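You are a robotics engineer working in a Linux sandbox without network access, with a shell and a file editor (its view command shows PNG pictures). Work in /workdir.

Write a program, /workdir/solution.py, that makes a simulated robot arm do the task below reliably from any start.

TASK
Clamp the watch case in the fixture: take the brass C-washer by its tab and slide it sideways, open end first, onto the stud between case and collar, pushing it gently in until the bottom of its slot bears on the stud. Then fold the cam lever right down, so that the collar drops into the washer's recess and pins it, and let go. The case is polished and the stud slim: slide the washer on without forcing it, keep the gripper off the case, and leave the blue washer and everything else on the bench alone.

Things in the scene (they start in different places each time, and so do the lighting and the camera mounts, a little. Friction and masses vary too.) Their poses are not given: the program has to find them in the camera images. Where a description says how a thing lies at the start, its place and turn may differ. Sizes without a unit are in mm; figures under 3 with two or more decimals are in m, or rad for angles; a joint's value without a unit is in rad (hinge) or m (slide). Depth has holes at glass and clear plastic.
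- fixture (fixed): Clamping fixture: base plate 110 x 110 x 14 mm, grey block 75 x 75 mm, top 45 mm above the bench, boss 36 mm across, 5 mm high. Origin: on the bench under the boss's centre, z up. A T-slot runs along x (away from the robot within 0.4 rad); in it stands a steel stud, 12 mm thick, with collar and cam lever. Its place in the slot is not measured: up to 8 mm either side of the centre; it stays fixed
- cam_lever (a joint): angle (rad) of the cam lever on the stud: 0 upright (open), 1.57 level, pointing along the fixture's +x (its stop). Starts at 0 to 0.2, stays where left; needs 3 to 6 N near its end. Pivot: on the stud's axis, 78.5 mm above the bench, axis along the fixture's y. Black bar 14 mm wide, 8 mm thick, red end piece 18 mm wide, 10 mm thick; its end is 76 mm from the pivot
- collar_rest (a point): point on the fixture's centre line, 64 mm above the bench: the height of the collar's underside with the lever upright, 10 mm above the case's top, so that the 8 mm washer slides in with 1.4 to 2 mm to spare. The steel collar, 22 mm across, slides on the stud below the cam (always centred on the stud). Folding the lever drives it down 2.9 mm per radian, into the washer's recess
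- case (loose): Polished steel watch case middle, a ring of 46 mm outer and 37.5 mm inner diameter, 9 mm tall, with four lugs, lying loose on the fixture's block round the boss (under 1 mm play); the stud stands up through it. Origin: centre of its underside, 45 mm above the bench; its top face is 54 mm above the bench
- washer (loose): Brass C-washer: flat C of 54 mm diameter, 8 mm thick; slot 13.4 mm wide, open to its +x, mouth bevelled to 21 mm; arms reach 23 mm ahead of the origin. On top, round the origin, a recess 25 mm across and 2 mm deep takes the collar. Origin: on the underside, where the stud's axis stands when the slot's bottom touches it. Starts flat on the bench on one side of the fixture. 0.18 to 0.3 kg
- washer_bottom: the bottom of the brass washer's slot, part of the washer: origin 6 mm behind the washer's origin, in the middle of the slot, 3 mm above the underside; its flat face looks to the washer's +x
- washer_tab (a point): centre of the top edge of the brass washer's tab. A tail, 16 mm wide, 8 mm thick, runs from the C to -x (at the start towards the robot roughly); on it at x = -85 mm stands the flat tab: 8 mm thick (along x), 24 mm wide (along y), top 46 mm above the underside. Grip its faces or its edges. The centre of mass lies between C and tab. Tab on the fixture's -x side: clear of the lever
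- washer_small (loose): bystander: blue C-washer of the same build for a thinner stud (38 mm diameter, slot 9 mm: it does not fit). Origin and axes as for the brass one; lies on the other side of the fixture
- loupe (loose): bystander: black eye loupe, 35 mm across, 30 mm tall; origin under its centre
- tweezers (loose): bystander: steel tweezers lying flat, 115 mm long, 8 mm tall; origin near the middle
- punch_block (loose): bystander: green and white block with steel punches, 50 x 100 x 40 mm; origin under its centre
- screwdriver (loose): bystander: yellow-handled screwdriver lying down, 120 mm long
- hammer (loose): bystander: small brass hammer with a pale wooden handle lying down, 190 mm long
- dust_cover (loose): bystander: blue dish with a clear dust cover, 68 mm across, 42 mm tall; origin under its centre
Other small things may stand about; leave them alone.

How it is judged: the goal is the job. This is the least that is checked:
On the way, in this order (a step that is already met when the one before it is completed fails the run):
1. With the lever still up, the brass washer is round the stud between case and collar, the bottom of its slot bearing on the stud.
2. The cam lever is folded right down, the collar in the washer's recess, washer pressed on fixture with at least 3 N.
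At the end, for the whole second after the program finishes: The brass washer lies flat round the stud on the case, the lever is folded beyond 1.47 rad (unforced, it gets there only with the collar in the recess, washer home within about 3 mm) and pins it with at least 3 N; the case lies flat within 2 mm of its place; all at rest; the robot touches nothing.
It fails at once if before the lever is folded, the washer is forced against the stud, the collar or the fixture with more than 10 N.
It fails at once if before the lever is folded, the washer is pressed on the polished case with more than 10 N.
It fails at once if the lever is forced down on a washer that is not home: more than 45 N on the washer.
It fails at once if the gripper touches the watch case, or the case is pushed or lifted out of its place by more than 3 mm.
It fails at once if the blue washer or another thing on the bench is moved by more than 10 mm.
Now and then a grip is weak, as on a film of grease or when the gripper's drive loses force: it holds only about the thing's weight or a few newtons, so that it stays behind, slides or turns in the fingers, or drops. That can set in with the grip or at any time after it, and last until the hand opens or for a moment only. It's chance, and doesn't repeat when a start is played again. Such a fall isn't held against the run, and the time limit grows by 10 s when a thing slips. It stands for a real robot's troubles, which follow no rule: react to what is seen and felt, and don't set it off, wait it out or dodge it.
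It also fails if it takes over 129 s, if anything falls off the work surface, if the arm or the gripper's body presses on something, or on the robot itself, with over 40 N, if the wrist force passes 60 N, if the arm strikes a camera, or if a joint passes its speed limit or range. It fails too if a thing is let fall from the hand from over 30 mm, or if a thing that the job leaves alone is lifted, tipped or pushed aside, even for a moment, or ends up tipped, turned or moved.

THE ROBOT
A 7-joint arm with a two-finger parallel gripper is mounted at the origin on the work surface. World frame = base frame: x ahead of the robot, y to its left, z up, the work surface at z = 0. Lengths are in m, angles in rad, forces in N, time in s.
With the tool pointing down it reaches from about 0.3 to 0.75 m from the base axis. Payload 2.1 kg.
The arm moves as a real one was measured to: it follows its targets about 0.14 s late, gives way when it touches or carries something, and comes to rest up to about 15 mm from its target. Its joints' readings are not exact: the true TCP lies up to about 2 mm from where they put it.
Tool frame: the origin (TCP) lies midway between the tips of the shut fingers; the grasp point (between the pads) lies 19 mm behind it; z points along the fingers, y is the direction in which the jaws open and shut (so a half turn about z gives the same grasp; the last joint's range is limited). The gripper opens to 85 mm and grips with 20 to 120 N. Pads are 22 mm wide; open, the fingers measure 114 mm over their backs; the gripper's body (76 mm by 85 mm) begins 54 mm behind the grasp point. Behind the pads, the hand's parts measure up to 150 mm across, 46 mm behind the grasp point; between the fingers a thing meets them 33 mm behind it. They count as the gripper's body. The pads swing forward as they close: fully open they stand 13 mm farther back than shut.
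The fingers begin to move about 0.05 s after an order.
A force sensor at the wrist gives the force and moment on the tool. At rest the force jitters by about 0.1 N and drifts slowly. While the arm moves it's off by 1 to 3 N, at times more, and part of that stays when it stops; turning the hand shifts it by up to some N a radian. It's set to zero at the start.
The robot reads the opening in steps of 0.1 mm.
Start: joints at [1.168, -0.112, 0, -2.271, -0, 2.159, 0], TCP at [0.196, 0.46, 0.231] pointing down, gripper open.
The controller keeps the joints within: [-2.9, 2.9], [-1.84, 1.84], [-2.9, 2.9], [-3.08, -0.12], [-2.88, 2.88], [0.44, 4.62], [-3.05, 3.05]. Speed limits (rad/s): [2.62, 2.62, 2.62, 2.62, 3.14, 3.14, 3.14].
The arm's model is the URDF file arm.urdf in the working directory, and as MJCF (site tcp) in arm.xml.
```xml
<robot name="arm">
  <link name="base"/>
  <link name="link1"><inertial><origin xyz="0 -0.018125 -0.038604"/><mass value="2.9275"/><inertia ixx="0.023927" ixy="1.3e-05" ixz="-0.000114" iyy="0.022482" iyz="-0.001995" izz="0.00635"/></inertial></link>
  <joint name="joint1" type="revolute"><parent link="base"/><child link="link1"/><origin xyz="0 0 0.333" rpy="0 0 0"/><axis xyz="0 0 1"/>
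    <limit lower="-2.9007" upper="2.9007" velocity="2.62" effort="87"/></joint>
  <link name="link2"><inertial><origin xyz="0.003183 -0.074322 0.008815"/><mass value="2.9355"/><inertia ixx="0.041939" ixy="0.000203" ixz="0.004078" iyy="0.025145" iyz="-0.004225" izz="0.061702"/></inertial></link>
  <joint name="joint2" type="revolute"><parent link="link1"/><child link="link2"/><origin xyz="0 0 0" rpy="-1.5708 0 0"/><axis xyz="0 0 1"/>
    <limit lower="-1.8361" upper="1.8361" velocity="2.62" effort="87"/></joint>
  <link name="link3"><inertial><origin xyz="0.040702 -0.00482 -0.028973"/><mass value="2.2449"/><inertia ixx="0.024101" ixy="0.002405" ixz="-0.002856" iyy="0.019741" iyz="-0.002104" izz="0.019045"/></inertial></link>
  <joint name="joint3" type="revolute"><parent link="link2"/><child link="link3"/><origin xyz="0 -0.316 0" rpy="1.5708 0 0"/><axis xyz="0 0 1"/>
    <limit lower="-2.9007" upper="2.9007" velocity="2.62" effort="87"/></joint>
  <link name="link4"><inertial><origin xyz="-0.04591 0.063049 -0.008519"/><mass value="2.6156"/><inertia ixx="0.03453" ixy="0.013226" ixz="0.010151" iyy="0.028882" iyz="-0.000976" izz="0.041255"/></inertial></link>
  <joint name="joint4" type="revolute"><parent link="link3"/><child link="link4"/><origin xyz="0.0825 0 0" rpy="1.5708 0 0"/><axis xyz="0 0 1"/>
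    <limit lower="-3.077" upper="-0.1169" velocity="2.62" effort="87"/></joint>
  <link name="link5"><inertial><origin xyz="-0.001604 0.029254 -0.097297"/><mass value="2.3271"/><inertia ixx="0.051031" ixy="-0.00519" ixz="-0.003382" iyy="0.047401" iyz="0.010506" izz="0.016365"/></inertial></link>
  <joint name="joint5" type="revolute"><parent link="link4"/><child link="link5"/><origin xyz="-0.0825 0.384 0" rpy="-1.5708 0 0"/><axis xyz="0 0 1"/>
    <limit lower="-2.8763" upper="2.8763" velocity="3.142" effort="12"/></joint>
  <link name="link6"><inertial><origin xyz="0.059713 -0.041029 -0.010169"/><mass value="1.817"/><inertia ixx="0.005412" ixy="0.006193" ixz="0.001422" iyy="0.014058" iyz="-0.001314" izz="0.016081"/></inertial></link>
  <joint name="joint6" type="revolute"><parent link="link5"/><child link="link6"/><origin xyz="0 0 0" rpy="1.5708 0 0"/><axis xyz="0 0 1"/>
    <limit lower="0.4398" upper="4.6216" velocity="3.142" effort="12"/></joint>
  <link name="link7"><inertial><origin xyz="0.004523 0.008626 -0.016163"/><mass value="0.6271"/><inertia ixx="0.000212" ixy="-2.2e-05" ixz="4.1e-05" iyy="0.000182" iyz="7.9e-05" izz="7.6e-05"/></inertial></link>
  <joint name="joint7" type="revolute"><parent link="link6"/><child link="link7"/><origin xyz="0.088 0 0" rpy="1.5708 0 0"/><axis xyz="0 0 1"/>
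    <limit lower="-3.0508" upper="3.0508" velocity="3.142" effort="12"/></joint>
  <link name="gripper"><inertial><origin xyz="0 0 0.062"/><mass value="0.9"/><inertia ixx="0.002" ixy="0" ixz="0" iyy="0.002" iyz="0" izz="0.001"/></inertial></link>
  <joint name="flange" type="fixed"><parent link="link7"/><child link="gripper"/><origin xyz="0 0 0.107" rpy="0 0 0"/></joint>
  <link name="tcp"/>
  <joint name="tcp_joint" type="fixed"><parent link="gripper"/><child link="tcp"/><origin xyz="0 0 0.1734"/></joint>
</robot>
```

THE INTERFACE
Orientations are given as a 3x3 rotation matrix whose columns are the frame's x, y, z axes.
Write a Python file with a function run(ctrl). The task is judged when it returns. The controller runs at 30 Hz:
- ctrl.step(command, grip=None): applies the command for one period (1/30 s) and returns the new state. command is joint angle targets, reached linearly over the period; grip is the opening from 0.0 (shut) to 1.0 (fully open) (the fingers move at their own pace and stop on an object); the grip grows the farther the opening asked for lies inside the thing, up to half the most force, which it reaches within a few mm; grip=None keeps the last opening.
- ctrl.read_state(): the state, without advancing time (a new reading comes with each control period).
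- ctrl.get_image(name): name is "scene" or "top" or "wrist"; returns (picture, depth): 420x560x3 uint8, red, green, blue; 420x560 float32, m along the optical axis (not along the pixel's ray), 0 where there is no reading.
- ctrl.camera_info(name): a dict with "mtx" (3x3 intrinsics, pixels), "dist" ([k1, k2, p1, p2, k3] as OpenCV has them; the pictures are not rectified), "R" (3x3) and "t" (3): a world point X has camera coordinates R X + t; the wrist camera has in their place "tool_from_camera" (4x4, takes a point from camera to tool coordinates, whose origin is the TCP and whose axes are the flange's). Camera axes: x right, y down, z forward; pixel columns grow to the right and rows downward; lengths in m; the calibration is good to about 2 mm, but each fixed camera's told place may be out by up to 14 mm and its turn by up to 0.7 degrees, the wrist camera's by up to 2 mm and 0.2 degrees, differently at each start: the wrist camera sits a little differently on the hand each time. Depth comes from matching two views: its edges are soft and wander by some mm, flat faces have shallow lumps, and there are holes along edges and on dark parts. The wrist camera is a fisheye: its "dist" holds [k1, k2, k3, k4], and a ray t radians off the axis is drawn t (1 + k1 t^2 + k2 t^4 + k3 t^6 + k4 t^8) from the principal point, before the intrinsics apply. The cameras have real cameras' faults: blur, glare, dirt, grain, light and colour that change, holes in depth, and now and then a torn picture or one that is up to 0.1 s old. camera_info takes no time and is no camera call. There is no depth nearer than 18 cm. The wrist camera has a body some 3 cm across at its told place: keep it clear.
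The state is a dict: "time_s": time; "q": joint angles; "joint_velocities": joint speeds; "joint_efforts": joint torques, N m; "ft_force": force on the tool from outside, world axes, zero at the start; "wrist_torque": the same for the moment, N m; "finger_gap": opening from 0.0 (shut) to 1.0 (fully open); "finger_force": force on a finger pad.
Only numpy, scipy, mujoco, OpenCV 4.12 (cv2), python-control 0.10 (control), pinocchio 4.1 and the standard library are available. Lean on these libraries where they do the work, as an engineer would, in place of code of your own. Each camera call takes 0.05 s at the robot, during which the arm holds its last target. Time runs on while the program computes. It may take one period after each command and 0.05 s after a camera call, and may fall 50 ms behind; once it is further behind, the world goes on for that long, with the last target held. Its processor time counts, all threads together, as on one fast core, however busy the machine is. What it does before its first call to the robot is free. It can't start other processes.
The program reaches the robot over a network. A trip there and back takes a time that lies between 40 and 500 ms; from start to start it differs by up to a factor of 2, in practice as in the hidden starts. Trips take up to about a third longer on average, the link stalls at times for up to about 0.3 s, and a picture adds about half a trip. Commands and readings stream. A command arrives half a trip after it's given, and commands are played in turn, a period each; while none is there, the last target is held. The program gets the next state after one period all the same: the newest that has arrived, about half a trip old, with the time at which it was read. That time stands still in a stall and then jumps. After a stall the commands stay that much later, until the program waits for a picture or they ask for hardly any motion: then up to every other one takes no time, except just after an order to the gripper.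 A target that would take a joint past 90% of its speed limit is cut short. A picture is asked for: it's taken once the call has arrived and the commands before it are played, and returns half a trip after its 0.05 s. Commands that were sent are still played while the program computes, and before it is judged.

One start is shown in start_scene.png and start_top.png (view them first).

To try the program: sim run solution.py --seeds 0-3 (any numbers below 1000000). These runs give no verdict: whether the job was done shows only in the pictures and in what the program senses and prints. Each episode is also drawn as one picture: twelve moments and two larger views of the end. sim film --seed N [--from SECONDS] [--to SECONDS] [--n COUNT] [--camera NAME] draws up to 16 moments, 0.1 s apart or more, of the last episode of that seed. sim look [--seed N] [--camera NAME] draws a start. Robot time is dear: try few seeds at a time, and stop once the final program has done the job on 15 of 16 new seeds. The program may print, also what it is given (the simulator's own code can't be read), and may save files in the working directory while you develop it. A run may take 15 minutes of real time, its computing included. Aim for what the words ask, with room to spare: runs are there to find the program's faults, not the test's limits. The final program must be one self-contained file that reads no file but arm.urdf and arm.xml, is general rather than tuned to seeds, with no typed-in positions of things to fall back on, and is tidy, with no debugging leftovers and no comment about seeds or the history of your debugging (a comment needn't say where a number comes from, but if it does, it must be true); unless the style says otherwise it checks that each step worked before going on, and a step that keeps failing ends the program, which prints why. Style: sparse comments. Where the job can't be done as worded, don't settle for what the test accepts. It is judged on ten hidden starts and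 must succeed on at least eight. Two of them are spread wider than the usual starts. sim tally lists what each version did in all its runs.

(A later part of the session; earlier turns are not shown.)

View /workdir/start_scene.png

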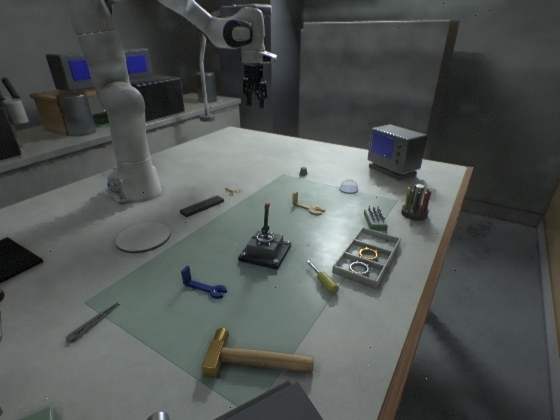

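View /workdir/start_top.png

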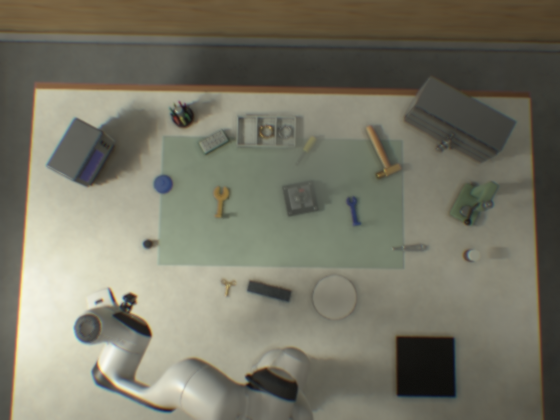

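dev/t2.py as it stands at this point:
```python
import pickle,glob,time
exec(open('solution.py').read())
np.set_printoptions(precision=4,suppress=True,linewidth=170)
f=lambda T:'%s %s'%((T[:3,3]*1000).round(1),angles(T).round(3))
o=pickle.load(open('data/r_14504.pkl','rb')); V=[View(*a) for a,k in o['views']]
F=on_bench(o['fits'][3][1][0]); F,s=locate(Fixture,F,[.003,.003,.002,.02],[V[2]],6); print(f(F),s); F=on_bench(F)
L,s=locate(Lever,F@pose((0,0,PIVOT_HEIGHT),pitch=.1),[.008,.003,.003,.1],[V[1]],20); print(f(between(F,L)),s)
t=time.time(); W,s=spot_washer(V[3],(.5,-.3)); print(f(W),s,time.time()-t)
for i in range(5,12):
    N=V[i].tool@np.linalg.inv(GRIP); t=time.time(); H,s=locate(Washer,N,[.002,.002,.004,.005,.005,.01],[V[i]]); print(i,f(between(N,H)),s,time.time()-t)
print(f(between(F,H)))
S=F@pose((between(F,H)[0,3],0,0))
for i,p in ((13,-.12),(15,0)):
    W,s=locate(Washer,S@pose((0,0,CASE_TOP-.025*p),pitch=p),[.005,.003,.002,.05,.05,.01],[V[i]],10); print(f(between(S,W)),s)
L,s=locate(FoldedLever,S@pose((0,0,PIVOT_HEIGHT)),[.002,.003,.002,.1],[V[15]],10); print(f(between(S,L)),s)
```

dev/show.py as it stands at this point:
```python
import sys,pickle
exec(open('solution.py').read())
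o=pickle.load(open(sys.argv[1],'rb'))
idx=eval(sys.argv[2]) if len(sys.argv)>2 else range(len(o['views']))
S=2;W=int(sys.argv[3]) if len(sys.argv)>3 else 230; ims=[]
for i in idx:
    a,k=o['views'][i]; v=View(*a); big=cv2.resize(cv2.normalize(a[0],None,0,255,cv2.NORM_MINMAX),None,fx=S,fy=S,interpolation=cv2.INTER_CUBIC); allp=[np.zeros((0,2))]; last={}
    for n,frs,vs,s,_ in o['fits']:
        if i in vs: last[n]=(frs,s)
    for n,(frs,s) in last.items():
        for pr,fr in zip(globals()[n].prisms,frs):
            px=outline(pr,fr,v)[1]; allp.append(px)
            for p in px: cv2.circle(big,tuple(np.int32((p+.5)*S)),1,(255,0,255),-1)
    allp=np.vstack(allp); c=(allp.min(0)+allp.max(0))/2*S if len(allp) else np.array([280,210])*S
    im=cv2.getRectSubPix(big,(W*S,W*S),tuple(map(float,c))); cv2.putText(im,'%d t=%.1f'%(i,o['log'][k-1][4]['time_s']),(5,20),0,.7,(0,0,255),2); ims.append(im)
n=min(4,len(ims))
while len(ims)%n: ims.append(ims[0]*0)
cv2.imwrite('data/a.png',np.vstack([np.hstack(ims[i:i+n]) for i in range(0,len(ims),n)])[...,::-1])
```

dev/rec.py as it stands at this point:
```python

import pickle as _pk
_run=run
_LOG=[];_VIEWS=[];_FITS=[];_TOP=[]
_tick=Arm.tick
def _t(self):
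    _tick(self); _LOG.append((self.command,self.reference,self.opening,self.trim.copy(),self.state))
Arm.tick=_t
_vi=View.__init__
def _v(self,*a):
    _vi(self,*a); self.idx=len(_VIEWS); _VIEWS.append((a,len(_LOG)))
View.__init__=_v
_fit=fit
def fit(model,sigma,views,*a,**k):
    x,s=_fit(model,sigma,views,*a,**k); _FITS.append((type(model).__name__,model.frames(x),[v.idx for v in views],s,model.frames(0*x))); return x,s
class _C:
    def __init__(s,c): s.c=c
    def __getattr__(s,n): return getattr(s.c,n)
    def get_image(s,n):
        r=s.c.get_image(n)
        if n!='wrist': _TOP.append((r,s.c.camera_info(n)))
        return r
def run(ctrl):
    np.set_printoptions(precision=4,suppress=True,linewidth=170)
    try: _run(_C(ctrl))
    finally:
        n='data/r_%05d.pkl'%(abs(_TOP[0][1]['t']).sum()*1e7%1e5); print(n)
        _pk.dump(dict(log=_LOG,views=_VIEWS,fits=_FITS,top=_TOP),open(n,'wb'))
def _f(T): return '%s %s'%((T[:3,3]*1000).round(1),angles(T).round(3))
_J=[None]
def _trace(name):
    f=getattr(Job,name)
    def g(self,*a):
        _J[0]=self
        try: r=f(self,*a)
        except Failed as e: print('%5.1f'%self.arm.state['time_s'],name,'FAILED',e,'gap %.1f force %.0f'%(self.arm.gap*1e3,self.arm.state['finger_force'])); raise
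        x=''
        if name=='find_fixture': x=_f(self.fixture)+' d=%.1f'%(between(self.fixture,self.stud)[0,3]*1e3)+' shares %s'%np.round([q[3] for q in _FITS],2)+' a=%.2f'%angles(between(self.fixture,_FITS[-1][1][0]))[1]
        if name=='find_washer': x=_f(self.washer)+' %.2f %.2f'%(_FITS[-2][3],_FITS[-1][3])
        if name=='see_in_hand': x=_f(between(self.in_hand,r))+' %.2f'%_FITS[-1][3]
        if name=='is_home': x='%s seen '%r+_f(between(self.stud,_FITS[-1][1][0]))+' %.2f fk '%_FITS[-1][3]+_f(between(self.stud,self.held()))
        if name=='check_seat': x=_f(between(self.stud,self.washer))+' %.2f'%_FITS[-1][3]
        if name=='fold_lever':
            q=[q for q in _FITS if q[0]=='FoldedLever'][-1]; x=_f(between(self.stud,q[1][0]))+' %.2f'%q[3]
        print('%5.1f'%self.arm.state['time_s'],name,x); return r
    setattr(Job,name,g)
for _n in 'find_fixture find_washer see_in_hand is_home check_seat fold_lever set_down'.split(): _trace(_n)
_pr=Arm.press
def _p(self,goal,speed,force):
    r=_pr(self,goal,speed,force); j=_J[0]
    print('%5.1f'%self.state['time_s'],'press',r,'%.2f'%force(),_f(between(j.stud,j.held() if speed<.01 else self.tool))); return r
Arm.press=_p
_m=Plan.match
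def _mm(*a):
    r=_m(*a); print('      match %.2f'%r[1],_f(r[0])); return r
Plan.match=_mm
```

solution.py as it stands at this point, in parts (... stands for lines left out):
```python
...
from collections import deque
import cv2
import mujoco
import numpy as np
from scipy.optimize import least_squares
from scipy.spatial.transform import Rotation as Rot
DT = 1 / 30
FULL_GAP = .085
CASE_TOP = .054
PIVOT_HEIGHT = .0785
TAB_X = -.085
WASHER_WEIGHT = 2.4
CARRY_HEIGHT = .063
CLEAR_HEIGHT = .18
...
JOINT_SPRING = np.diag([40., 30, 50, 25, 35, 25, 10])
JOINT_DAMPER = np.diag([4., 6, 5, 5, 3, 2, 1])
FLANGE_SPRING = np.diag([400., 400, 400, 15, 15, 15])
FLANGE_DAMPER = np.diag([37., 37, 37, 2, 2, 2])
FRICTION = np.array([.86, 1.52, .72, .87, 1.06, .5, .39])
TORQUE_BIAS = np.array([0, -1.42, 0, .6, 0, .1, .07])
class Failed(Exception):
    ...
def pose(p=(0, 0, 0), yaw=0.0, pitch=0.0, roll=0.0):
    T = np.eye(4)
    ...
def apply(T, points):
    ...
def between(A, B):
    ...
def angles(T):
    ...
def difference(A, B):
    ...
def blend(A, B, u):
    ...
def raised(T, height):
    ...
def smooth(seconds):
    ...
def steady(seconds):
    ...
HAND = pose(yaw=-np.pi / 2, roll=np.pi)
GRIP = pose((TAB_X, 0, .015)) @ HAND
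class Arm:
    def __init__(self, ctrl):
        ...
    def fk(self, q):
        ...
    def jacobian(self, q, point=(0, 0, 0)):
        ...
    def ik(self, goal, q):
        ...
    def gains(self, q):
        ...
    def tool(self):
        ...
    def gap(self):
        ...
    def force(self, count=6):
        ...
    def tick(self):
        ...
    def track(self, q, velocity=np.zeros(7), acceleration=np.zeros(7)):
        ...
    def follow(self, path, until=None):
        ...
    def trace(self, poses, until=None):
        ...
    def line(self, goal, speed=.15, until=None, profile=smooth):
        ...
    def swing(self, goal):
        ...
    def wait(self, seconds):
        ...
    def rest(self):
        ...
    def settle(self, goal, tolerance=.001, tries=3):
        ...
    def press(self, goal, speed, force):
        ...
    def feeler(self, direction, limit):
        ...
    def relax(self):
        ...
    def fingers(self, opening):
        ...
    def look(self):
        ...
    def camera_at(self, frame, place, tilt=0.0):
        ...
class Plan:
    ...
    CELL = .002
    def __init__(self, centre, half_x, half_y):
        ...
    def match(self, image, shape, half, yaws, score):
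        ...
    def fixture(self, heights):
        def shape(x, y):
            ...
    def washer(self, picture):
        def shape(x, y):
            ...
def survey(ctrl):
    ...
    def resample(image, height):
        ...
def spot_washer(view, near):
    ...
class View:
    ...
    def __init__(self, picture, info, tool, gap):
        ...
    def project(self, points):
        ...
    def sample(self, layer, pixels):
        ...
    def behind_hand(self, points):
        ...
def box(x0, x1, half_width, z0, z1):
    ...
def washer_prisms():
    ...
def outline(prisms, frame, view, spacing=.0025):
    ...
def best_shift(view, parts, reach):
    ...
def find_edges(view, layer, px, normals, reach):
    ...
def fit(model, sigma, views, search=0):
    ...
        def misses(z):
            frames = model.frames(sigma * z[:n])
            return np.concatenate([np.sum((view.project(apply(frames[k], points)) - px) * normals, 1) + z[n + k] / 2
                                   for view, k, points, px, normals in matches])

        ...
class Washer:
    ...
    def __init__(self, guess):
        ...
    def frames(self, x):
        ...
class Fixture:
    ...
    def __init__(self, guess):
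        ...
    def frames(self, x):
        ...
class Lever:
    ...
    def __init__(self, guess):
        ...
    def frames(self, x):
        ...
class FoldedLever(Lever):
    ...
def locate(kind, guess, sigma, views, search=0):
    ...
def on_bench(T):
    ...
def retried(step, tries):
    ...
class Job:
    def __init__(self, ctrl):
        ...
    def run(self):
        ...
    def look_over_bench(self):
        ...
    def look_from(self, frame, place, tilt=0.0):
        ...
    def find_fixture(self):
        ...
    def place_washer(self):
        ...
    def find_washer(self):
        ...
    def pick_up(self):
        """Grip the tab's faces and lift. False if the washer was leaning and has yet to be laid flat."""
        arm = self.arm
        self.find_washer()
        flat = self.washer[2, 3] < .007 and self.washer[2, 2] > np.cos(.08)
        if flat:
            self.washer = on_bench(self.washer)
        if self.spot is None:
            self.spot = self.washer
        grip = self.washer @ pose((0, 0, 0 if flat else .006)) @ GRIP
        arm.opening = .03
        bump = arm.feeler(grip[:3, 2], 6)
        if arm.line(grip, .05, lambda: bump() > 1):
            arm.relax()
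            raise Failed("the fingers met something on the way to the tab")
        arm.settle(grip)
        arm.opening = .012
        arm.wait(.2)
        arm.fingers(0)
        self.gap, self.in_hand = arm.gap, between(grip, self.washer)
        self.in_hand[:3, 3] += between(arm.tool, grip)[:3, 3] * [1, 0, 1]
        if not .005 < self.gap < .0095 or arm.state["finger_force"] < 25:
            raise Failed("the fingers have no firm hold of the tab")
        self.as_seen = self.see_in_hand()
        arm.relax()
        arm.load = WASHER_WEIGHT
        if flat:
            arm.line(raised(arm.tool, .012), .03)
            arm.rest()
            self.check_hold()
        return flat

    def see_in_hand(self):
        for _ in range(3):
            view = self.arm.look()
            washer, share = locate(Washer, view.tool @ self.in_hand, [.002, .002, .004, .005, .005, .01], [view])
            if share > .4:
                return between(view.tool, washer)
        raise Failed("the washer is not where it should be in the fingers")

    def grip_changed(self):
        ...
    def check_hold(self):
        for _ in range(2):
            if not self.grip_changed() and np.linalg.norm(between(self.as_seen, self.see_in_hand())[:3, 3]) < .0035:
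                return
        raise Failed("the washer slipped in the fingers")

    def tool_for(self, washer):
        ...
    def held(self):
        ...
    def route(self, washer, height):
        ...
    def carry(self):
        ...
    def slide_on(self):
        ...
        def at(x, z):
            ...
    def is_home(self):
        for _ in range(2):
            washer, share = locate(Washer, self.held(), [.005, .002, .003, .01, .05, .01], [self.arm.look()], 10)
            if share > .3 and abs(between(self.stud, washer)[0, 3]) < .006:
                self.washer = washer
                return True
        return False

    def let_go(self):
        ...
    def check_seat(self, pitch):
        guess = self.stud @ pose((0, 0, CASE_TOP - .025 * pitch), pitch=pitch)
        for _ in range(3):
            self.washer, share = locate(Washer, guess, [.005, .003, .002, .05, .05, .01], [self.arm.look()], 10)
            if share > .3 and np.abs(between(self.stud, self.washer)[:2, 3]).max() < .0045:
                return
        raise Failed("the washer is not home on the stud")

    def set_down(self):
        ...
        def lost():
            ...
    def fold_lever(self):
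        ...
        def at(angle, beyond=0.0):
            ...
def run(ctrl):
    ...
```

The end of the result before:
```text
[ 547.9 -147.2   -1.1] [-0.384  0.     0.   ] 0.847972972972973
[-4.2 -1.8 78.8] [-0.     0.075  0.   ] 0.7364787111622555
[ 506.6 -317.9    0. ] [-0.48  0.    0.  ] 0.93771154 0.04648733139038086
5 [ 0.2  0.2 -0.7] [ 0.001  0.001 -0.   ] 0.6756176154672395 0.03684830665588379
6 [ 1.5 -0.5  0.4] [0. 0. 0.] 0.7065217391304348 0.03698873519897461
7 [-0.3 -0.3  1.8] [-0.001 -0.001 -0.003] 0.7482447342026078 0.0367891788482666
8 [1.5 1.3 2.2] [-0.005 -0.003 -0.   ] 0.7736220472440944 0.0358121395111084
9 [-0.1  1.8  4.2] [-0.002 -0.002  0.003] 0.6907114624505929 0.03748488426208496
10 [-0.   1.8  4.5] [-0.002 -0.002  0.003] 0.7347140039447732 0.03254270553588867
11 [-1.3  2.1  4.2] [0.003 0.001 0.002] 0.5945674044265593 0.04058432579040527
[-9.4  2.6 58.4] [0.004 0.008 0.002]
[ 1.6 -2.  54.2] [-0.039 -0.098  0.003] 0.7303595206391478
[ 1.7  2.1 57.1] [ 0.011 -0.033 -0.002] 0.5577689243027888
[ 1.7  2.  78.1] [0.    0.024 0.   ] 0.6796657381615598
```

```bash
cd /workdir; sed -i 's| + z\[n + k\] / 2$| + 2 * z[n + k]|' solution.py; cat >> dev/t2.py <<'E'
N=V[6].tool@np.linalg.inv(GRIP); H,s=locate(Washer,N,[.002,.002,.001,.003,.003,.003],[V[6]]); H0=between(V[6].tool,H); print('base',f(between(N,H)))
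for i in range(6,12):
  for dz in (0,.004,.01):
    N=V[i].tool@H0; H,s=locate(Washer,raised(N,dz),[.0002,.0003,.005,.002,.002,.01],[V[i]]); print(i,dz,f(between(N,H)),round(s,2))
o['fits']=[]
for i,p in ((13,-.12),(15,0)):
    W,s=locate(Washer,S@pose((0,0,CASE_TOP-.025*p),pitch=p),[.005,.003,.0005,.05,.02,.005],[V[i]],10); print(f(between(S,W)),s); o['fits'].append(('Washer',[W],[i],s,0))
L,s=locate(Lever,F@pose((0,0,PIVOT_HEIGHT),pitch=.1),[.008,.003,.003,.1],[V[1]],20); o['fits'].append(('Lever',[L,L],[1],s,0))
o['fits'].append(('Fixture',[F,F],[1,2,13],s,0))
pickle.dump(o,open('data/tmp.pkl','wb'))
E
python dev/t2.py; sed -i 's/^S=2;/S=int(sys.argv[4]) if len(sys.argv)>4 else 2;/' dev/show.py; python dev/show.py data/tmp.pkl "[1,13]" 240 4
```

View /workdir/data/a.png

```text
[ 547.9 -147.3   -0.1] [-0.384  0.     0.   ] 0.8378378378378378
[-5.1 -1.  79.6] [0.    0.091 0.   ] 0.8170310701956272
[ 506.6 -317.9    0. ] [-0.48  0.    0.  ] 0.93771154 0.03920555114746094
5 [ 0.3  0.  -1.5] [ 0.001  0.001 -0.001] 0.6835306781485468 0.03579425811767578
6 [ 2.  -1.  -0.9] [-0.  0. -0.] 0.769990128331688 0.03372383117675781
7 [ 0.3 -0.4  0.2] [-0.001 -0.001 -0.003] 0.6999012833168805 0.033495426177978516
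8 [1.8 1.  1. ] [-0.005 -0.003 -0.001] 0.7180746561886051 0.033617496490478516
9 [0.7 0.9 1.4] [-0.002 -0.002  0.001] 0.7206317867719645 0.034082889556884766
10 [0.8 0.9 1.8] [-0.002 -0.002  0.001] 0.7512339585389931 0.04045295715332031
11 [-0.3  1.2  2. ] [0.002 0.001 0.002] 0.5695952615992103 0.03496241569519043
[-8.4  1.8 56.2] [0.003 0.008 0.002]
[ 0.8 -1.6 53.7] [-0.037 -0.093  0.003] 0.696969696969697
[ 1.2  1.  55.4] [-0.004 -0.018 -0.   ] 0.5875796178343949
[ 1.3  2.2 77.9] [0.    0.026 0.   ] 0.8690807799442897
base [ 1.7 -0.7 -0.2] [0. 0. 0.]
6 0 [ 0.  -0.1 -0.2] [-0.     0.    -0.001] 0.77
6 0.004 [ 0. -0. -0.] [ 0.  0. -0.] 0.74
6 0.01 [0.  0.  0.1] [0.    0.    0.001] 0.74
7 0 [-0.  -0.2 -0.9] [-0.    -0.    -0.004] 0.73
7 0.004 [-0.  -0.1 -0.8] [-0.     0.    -0.003] 0.73
7 0.01 [-0.  -0.1  1.4] [-0.001 -0.    -0.002] 0.68
8 0 [0.2 0.7 0.1] [ 0.001 -0.001  0.009] 0.62
8 0.004 [0.2 0.8 0.5] [ 0.001 -0.001  0.01 ] 0.66
8 0.01 [0.2 0.7 1.7] [ 0.001 -0.     0.01 ] 0.67
9 0 [ 0.   0.4 -1. ] [ 0.001 -0.     0.003] 0.67
9 0.004 [ 0.1  0.4 -0.8] [ 0.001 -0.     0.004] 0.69
9 0.01 [ 0.1  0.5 -0. ] [ 0.001 -0.     0.007] 0.74
10 0 [ 0.   0.4 -0.5] [ 0.    -0.     0.003] 0.72
10 0.004 [ 0.1  0.4 -0.3] [ 0.001 -0.     0.004] 0.73
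10 0.01 [ 0.1  0.5 -0. ] [ 0.001 -0.     0.004] 0.73
11 0 [-0.   0.2 -1.6] [0.    0.    0.002] 0.58
11 0.004 [-0.1  0.2 -1.5] [0.001 0.    0.003] 0.58
11 0.01 [-0.1  0.3 -1.2] [0.001 0.    0.004] 0.58
[ 1.1 -0.9 55.5] [-0.033 -0.102  0.004] 0.689081225033289
[ 1.2  0.4 54.4] [-0.013 -0.004 -0.   ] 0.5867834394904459
```

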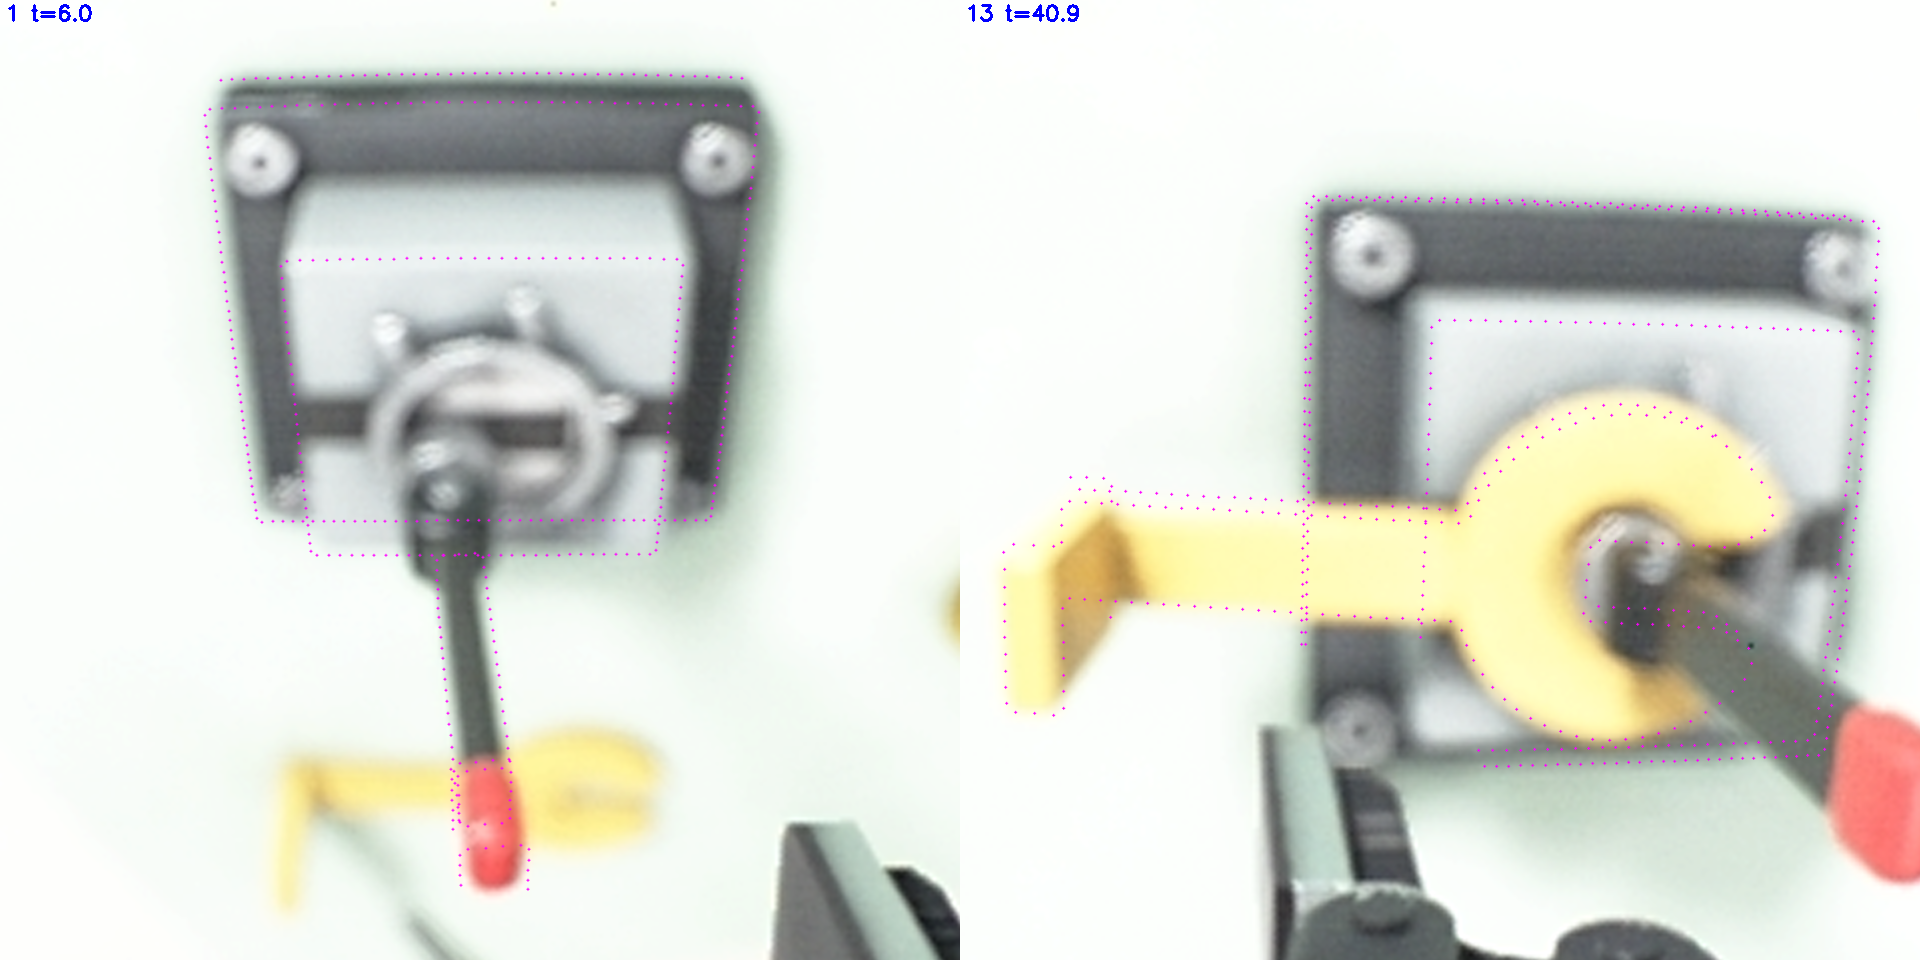

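```bash
cd /workdir; python - <<'E'
s=open('solution.py').read()
def rep(a,b):
    global s
    assert s.count(a)==1,a
    s=s.replace(a,b)
rep("self.as_seen = self.see_in_hand()","self.as_seen = self.see_in_hand(self.in_hand, [.002, .002, .001, .003, .003, .003])")
rep("def see_in_hand(self):","def see_in_hand(self, expected, sigma):")
rep("view.tool @ self.in_hand, [.002, .002, .004, .005, .005, .01], [view])","view.tool @ expected, sigma, [view])")
rep('''            if not self.grip_changed() and np.linalg.norm(between(self.as_seen, self.see_in_hand())[:3, 3]) < .0035:
''','''            seen = self.see_in_hand(self.as_seen, [.0002, .0003, .005, .002, .002, .01])
            if not self.grip_changed() and np.linalg.norm(between(self.as_seen, seen)[:3, 3]) < .003:
''')
rep("[.005, .002, .003, .01, .05, .01]","[.005, .002, .001, .01, .02, .005]")
rep("[.005, .003, .002, .05, .05, .01]","[.005, .002, .001, .05, .02, .005]")
open('solution.py','w').write(s)
E
sed -i "s/x=_f(between(self.in_hand,r))/x=_f(between(a[0],r))/" dev/rec.py
cat solution.py dev/rec.py > dev/try.py; sim run dev/try.py --seeds 1-4
```

```text
seed 1: ran (54.92 s, 1.05 s of it while the program computed)
  peaks (forces smoothed over 0.04 s; joint_speed as a share of its limit): {'wrist_N': 16.27, 'joint_speed': 0.49}
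  printed:
          match 0.95 [478. 132.   0.] [0.4 0.  0. ]
          match 0.98 [602. 290.   0.] [0.24 0.   0.  ]
      8.2 find_fixture [486.7 104.    0. ] [0.36 0.   0.  ] d=5.4 shares [0.84 0.86 0.85] a=0.08
          match 0.96 [614. 262.   0.] [0.36 0.   0.  ]
     12.8 find_washer [644.9 271.9  -3.1] [0.286 0.    0.   ] 0.97 0.92
     16.0 see_in_hand [-0.5  1.6 -0.2] [-0. -0.  0.] 0.77
     17.7 see_in_hand [ 0.  -0.2 -0.4] [-0.001 -0.    -0.003] 0.76
     22.8 see_in_hand [0.1 0.3 0.6] [-0.    -0.001  0.005] 0.81
     25.5 see_in_hand [-0.  -0.2  0.8] [-0.001 -0.    -0.001] 0.85
     28.2 press True 1.37 [-32.2  -0.8  53.6] [-0.002 -0.017  0.   ]
     35.5 press True 1.20 [ 0.1  0.1 54.1] [-0.002 -0.     0.004]
     35.9 is_home True seen [-0.8  1.4 54.1] [0.005 0.001 0.004] 0.72 fk [ 0.1  0.1 54.1] [-0.002 -0.     0.004]
     41.2 check_seat [ 0.5 -0.4 55.6] [-0.012 -0.107  0.001] 0.73
     49.5 press True 1.24 [64.   0.3 81.8] [-1.57   0.003 -2.942]
     53.4 check_seat [ 1.4 -0.5 53.3] [-0.022  0.005 -0.001] 0.67
     53.4 fold_lever [ 0.6  2.3 77.8] [-0.     0.011 -0.   ] 0.79
    The washer is home and the lever is down.
    data/r_55570.pkl
seed 2: ran (57.38 s, 0.92 s of it while the program computed)
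  peaks (forces smoothed over 0.04 s; joint_speed as a share of its limit): {'wrist_N': 16.19, 'joint_speed': 0.4}
  printed:
          match 0.94 [688. -54.   0.] [-0.3  0.   0. ]
          match 0.94 [ 592. -242.    0.] [-0.12  0.    0.  ]
      9.3 find_fixture [672.1 -63.3   0. ] [-0.327  0.     0.   ] d=-1.5 shares [0.8  0.78 0.8 ] a=0.12
          match 0.94 [ 578. -250.    0.] [-0.12  0.    0.  ]
     14.0 find_washer [ 611.3 -253.4   -3. ] [-0.092  0.     0.   ] 0.96 0.94
     17.4 see_in_hand [ 0.8  0.5 -0.1] [0. 0. 0.] 0.89
     19.3 see_in_hand [ 0.1  0.2 -0.1] [-0.    -0.     0.004] 0.88
     23.6 see_in_hand [0.1 0.6 0.7] [ 0.001 -0.001  0.009] 0.77
     26.3 see_in_hand [0.1 0.4 0.3] [ 0.    -0.     0.007] 0.75
     29.3 press True 1.37 [-32.4   0.2  53.7] [ 0.001 -0.016  0.   ]
     36.6 press True 1.45 [-2.7 -0.4 54.4] [ 0.003  0.005 -0.006]
     37.2 is_home True seen [-2.5  1.1 55.2] [ 0.008 -0.002 -0.006] 0.62 fk [-2.7 -0.4 54.4] [ 0.003  0.005 -0.006]
     42.7 check_seat [ 0.7 -0.4 55.9] [-0.023 -0.11   0.002] 0.75
     51.5 press True 1.25 [62.6 -0.1 81.7] [-1.572 -0.002 -2.947]
     55.8 check_seat [ 2.  -1.2 53.7] [-0.028  0.001 -0.   ] 0.66
     55.8 fold_lever [ 1.5  0.9 78.4] [0.   0.05 0.  ] 0.80
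    The washer is home and the lever is down.
    data/r_13086.pkl
seed 3: ran (56.35 s, 1.17 s of it while the program computed)
  peaks (forces smoothed over 0.04 s; joint_speed as a share of its limit): {'wrist_N': 16.73, 'joint_speed': 0.43}
  printed:
          match 0.96 [526.  30.   0.] [0. 0. 0.]
          match 0.97 [ 524. -356.    0.] [0.12 0.   0.  ]
      8.9 find_fixture [530.3  45.3   0. ] [0.063 0.    0.   ] d=-6.0 shares [0.91 0.88 0.8 ] a=0.11
          match 0.96 [ 524. -344.    0.] [0. 0. 0.]
     14.6 find_washer [ 555.9 -342.6   -2.4] [0.051 0.    0.   ] 0.96 0.94
     17.7 see_in_hand [ 0.3  0.6 -0. ] [0. 0. 0.] 0.84
     19.5 see_in_hand [0.  0.1 0.1] [0.    0.    0.002] 0.84
     24.8 see_in_hand [0.2 0.8 1.2] [ 0.001 -0.001  0.011] 0.72
     27.4 see_in_hand [0.2 0.7 0.8] [ 0.001 -0.001  0.011] 0.67
     29.9 press True 1.45 [-31.5   0.1  53.6] [-0.001 -0.015  0.   ]
     36.7 press True 1.23 [-2.1  0.7 54.2] [-0.001  0.001 -0.   ]
     37.2 is_home True seen [-1.   1.9 54.7] [ 0.001 -0.005  0.001] 0.68 fk [-2.1  0.7 54.2] [-0.001  0.001 -0.   ]
     42.5 check_seat [-0.8  0.8 56.6] [-0.037 -0.121  0.004] 0.75
     50.8 press True 1.28 [62.3  0.6 81.8] [-1.572 -0.    -2.946]
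     54.8 check_seat [ 0.6 -0.1 53.6] [-0.031  0.001  0.   ] 0.71
     54.8 fold_lever [ 0.4  1.6 77.9] [ 0.     0.034 -0.   ] 0.77
    The washer is home and the lever is down.
    data/r_00204.pkl
seed 4: ran (57.0 s, 0.63 s of it while the program computed)
  peaks (forces smoothed over 0.04 s; joint_speed as a share of its limit): {'wrist_N': 16.69, 'joint_speed': 0.4}
  printed:
          match 0.92 [568. -26.   0.] [-0.3  0.   0. ]
          match 0.96 [526. 328.   0.] [-0.36  0.    0.  ]
      9.0 find_fixture [578.2 -29.6   0. ] [-0.329  0.     0.   ] d=4.7 shares [0.91 0.87 0.82] a=0.16
          match 0.97 [532. 324.   0.] [-0.24  0.    0.  ]
     14.7 find_washer [563.  315.9  -3.9] [-0.292  0.     0.   ] 0.97 0.93
     17.9 see_in_hand [ 0.3  1.6 -0.5] [0.001 0.001 0.   ] 0.93
     19.8 see_in_hand [-0.  -0.2 -0.8] [-0.     0.    -0.001] 0.87
     24.1 see_in_hand [0.2 0.7 0.1] [ 0.001 -0.001  0.01 ] 0.81
     26.8 see_in_hand [ 0.1  0.4 -0.6] [ 0.    -0.     0.008] 0.71
     29.5 press True 1.21 [-32.6   0.5  53.8] [ 0.    -0.015  0.001]
     36.8 press True 1.25 [-2.2 -0.2 54.3] [ 0.003  0.002 -0.005]
     37.3 is_home True seen [-2.9  2.6 54. ] [ 0.009  0.004 -0.005] 0.68 fk [-2.2 -0.2 54.3] [ 0.003  0.002 -0.005]
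     42.6 check_seat [ 1.2  0.6 54.1] [-0.014 -0.092  0.001] 0.73
     51.2 press True 1.26 [63.9 -0.3 81.8] [-1.572 -0.003 -2.942]
     55.4 check_seat [ 2.7 -0.2 52.9] [-0.03   0.007 -0.   ] 0.70
     55.4 fold_lever [ 1.7  1.  78.4] [0.    0.069 0.   ] 0.85
    The washer is home and the lever is down.
    data/r_54759.pkl
seed 1 drawn, picture: /workdir/pics/film_12_1.png
seed 2 drawn, picture: /workdir/pics/film_12_2.png
seed 3 drawn, picture: /workdir/pics/film_12_3.png
seed 4 drawn, picture: /workdir/pics/film_12_4.png
4 run
```

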